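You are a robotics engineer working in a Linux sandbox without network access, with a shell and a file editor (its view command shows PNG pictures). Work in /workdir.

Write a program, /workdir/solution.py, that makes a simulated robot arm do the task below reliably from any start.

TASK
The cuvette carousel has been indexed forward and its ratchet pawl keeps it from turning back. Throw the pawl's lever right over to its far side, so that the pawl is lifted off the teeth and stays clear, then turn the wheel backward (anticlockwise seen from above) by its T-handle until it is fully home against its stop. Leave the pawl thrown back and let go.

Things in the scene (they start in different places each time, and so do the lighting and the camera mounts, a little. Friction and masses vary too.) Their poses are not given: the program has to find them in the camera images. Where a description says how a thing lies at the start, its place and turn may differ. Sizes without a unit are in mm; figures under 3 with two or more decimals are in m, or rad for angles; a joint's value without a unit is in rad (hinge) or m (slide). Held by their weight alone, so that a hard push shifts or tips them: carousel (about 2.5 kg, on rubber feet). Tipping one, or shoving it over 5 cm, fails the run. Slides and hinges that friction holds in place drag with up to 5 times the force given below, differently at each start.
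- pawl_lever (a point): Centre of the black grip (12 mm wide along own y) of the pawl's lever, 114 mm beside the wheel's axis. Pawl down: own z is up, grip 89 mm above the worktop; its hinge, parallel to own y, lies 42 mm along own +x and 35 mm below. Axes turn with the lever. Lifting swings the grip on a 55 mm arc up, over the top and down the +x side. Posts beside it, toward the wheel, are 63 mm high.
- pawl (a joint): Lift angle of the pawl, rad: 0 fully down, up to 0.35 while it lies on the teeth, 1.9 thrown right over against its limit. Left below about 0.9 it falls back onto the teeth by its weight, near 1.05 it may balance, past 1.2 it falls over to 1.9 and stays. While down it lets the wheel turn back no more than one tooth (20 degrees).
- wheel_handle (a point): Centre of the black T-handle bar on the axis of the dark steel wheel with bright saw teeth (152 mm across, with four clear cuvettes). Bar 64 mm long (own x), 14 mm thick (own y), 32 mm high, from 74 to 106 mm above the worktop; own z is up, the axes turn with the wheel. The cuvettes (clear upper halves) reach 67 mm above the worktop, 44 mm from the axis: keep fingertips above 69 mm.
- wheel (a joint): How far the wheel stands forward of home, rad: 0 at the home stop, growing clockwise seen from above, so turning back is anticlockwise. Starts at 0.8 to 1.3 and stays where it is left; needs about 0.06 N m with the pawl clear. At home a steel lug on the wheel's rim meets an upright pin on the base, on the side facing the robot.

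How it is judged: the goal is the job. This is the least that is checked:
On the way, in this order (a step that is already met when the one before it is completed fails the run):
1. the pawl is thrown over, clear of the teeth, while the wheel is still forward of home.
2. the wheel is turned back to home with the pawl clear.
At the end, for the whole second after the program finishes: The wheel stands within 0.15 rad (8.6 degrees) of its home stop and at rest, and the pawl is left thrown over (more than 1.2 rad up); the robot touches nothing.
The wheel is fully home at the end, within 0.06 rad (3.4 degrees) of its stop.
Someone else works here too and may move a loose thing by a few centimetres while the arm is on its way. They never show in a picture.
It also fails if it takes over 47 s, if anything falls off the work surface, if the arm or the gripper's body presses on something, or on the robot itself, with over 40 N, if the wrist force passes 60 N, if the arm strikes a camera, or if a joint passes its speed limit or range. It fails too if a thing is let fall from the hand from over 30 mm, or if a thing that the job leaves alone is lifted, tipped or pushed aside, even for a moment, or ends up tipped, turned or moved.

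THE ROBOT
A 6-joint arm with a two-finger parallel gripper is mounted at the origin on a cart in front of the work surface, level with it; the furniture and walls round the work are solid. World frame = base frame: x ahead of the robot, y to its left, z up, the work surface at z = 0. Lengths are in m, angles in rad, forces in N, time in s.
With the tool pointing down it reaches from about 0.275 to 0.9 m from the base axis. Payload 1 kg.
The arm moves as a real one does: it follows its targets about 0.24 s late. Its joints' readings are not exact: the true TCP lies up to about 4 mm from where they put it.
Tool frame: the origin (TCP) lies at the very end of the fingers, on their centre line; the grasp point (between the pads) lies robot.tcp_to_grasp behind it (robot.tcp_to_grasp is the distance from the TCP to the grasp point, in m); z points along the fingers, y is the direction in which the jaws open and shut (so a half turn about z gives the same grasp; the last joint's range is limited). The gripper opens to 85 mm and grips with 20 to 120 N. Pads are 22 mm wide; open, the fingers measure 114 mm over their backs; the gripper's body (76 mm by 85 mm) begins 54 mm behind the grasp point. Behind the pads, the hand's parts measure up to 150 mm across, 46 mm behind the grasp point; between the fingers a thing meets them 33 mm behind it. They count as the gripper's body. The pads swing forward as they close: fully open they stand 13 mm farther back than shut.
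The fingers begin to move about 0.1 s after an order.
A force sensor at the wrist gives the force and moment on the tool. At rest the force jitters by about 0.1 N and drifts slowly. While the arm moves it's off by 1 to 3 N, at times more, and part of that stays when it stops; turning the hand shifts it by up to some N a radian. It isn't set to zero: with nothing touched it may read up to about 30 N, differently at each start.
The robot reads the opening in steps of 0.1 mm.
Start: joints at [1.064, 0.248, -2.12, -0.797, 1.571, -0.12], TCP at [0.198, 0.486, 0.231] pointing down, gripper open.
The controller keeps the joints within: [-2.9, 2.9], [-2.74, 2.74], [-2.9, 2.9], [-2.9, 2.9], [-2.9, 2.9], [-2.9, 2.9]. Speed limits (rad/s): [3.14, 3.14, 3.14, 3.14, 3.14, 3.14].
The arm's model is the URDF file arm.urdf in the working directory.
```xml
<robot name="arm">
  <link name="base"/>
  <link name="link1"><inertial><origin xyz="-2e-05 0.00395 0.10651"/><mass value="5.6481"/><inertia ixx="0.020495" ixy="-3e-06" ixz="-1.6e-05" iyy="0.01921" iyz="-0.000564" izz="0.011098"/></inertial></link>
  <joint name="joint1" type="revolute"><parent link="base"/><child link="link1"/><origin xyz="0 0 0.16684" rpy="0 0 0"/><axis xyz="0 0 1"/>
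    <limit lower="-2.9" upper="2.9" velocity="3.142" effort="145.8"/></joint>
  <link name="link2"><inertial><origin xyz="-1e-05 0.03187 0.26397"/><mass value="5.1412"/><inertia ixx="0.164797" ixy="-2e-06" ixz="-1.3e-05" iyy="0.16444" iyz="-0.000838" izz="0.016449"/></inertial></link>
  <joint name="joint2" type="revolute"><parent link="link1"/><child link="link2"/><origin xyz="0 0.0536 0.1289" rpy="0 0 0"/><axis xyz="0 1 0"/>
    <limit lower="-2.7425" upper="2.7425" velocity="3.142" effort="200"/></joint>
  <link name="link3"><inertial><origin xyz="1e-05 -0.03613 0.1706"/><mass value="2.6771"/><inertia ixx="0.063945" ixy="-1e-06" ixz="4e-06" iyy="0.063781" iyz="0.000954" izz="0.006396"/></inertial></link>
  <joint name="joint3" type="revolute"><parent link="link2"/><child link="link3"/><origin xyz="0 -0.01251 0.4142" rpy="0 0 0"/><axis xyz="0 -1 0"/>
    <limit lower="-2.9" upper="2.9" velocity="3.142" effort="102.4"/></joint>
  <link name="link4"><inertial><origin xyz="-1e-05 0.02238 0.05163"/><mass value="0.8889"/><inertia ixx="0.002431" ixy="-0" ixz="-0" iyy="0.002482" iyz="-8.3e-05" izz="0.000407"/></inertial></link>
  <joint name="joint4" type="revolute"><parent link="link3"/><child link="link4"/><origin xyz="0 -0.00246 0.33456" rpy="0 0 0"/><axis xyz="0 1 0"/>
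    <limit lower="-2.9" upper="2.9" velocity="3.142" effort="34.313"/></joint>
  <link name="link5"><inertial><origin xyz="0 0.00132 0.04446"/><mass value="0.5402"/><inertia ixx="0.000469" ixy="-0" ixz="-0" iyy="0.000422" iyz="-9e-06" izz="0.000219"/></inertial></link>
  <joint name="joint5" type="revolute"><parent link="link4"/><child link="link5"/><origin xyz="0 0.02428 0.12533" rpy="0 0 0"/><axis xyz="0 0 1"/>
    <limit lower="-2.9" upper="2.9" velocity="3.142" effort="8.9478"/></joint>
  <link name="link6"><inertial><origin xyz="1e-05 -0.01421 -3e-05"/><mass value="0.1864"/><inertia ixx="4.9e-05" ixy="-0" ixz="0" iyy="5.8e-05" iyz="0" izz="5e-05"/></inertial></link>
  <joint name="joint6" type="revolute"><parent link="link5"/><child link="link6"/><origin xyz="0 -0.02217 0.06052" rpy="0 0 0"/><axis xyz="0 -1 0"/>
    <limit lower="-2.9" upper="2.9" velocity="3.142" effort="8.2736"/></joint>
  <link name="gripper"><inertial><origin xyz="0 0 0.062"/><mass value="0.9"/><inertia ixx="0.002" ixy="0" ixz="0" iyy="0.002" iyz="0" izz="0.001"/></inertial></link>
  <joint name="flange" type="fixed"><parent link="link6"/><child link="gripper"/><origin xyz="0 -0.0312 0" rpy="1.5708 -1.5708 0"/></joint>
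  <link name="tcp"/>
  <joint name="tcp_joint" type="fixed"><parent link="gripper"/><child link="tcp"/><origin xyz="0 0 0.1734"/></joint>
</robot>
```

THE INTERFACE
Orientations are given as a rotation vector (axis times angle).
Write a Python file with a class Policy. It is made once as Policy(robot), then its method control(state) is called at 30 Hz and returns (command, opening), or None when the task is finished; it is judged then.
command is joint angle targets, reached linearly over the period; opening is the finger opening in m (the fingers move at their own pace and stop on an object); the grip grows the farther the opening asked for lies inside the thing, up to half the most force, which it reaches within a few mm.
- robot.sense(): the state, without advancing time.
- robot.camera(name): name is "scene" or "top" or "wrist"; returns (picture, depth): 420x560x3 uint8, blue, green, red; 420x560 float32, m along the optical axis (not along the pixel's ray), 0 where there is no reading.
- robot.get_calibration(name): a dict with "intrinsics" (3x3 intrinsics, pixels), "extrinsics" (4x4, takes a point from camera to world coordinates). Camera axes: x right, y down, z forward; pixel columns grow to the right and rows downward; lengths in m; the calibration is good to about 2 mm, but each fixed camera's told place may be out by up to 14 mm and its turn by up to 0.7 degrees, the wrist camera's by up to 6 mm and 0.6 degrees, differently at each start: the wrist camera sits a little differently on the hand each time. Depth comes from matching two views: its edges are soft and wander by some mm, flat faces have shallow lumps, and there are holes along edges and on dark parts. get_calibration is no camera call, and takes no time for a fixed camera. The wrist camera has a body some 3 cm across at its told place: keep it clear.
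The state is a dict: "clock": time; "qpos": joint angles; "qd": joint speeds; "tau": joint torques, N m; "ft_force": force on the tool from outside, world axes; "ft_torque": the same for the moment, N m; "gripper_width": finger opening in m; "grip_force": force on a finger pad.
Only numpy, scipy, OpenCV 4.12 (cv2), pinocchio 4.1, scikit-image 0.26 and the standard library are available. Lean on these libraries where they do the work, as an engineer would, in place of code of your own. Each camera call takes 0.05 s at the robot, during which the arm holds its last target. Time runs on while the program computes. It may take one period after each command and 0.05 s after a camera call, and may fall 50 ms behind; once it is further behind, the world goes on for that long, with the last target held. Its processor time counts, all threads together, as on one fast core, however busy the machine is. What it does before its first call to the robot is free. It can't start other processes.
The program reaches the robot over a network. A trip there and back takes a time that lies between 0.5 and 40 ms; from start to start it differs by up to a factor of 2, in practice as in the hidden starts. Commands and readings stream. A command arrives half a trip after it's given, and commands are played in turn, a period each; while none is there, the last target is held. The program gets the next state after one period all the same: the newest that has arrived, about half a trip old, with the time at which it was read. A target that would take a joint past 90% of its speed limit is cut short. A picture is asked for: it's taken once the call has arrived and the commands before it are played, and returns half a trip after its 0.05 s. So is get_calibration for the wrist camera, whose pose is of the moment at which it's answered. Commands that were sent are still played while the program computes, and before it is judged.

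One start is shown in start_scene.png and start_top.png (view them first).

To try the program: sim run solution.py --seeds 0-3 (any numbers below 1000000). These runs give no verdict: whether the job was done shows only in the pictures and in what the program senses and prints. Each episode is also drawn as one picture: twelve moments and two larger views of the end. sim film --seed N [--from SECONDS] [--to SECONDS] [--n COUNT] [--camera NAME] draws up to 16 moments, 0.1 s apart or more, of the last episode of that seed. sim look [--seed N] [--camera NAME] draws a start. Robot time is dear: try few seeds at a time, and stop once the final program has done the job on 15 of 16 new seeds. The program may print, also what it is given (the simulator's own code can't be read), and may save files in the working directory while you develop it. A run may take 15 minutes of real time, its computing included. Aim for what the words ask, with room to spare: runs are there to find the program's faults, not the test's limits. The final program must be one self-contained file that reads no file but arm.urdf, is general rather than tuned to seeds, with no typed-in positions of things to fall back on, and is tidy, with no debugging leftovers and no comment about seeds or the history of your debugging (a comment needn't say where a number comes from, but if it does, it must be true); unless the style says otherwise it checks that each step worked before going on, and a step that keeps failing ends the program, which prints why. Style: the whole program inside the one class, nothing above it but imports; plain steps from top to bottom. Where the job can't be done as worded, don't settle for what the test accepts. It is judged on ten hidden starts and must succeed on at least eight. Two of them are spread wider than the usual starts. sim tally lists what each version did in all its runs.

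View /workdir/start_scene.png

View /workdir/start_top.png

```bash
cd /workdir; ls -la; sim --help; cat arm.urdf | head -5; nproc; python -V
```

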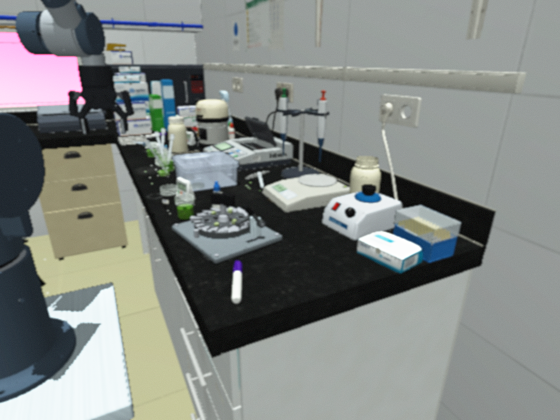

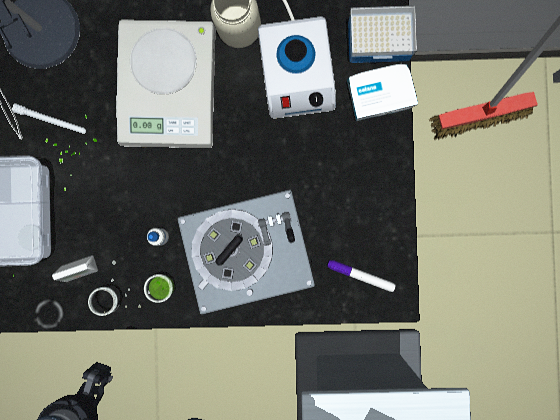

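```text
total 732
drwxr-xr-x  3 agent agent   4096 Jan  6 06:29 .
drwxr-xr-x 23 root  root    4096 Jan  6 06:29 ..
-rw-r--r--  1 agent agent   3038 Jan  1  1970 arm.urdf
drwxr-xr-x  2 agent agent   4096 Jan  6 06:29 pics
-rw-r--r--  1 agent agent 326242 Jan  1  1970 start_scene.png
-rw-r--r--  1 agent agent 402648 Jan  1  1970 start_top.png
usage: sim [-h] {run,look,film,tally} ...

positional arguments:
  {run,look,film,tally}

options:
  -h, --help            show this help message and exit
<robot name="arm">
  <link name="base"/>
  <link name="link1"><inertial><origin xyz="-2e-05 0.00395 0.10651"/><mass value="5.6481"/><inertia ixx="0.020495" ixy="-3e-06" ixz="-1.6e-05" iyy="0.01921" iyz="-0.000564" izz="0.011098"/></inertial></link>
  <joint name="joint1" type="revolute"><parent link="base"/><child link="link1"/><origin xyz="0 0 0.16684" rpy="0 0 0"/><axis xyz="0 0 1"/>
    <limit lower="-2.9" upper="2.9" velocity="3.142" effort="145.8"/></joint>
4
Python 3.13.15
```

```bash
cd /workdir; for c in run look film tally; do sim $c --help; done; ls pics; python -c "
import cv2
a=cv2.imread('start_top.png');cv2.imwrite('/tmp/a.png',cv2.resize(a[180:325,165:330],None,fx=6,fy=6,interpolation=cv2.INTER_CUBIC))
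a=cv2.imread('start_scene.png');cv2.imwrite('/tmp/b.png',cv2.resize(a[170:280,155:300],None,fx=7,fy=7,interpolation=cv2.INTER_CUBIC))"; python -c "import matplotlib"
```

View /tmp/a.png

View /tmp/b.png

```text
usage: sim run [-h] [--seeds SEEDS] [--film] program

positional arguments:
  program

options:
  -h, --help     show this help message and exit
  --seeds SEEDS
  --film
usage: sim look [-h] [--seed SEED] [--camera CAMERA]

options:
  -h, --help       show this help message and exit
  --seed SEED
  --camera CAMERA
usage: sim film [-h] [--seed SEED] [--from START] [--to STOP] [--n N]
                [--camera CAMERA]

options:
  -h, --help       show this help message and exit
  --seed SEED
  --from START
  --to STOP
  --n N
  --camera CAMERA
usage: sim tally [-h] [program]

positional arguments:
  program

options:
  -h, --help  show this help message and exit
Traceback (most recent call last):
  File "<string>", line 1, in <module>
    import matplotlib
ModuleNotFoundError: No module named 'matplotlib'
```

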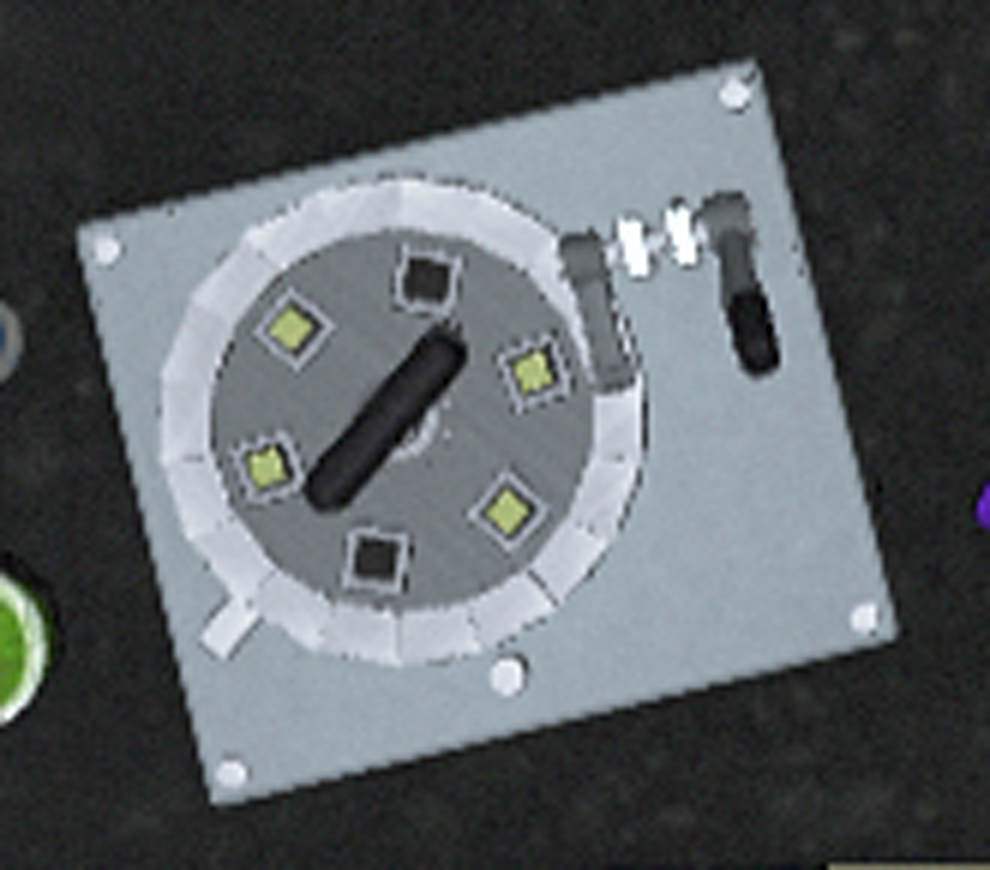

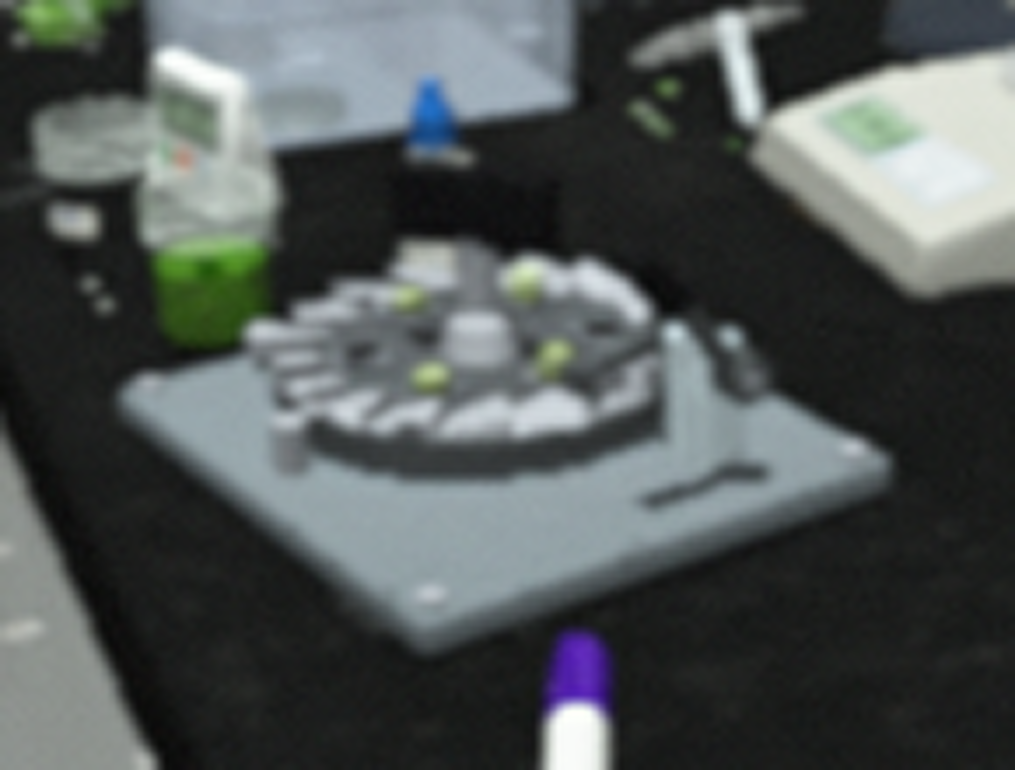

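```bash
cd /workdir; for s in 1 2 3 4 5 6; do sim look --seed $s --camera top; done; sim look --seed 1 --camera wrist; ls pics
```

```text
picture: /workdir/pics/look_1.png
picture: /workdir/pics/look_2.png
picture: /workdir/pics/look_3.png
picture: /workdir/pics/look_4.png
picture: /workdir/pics/look_5.png
picture: /workdir/pics/look_6.png
picture: /workdir/pics/look_7.png
look_1.png
look_2.png
look_3.png
look_4.png
look_5.png
look_6.png
look_7.png
```

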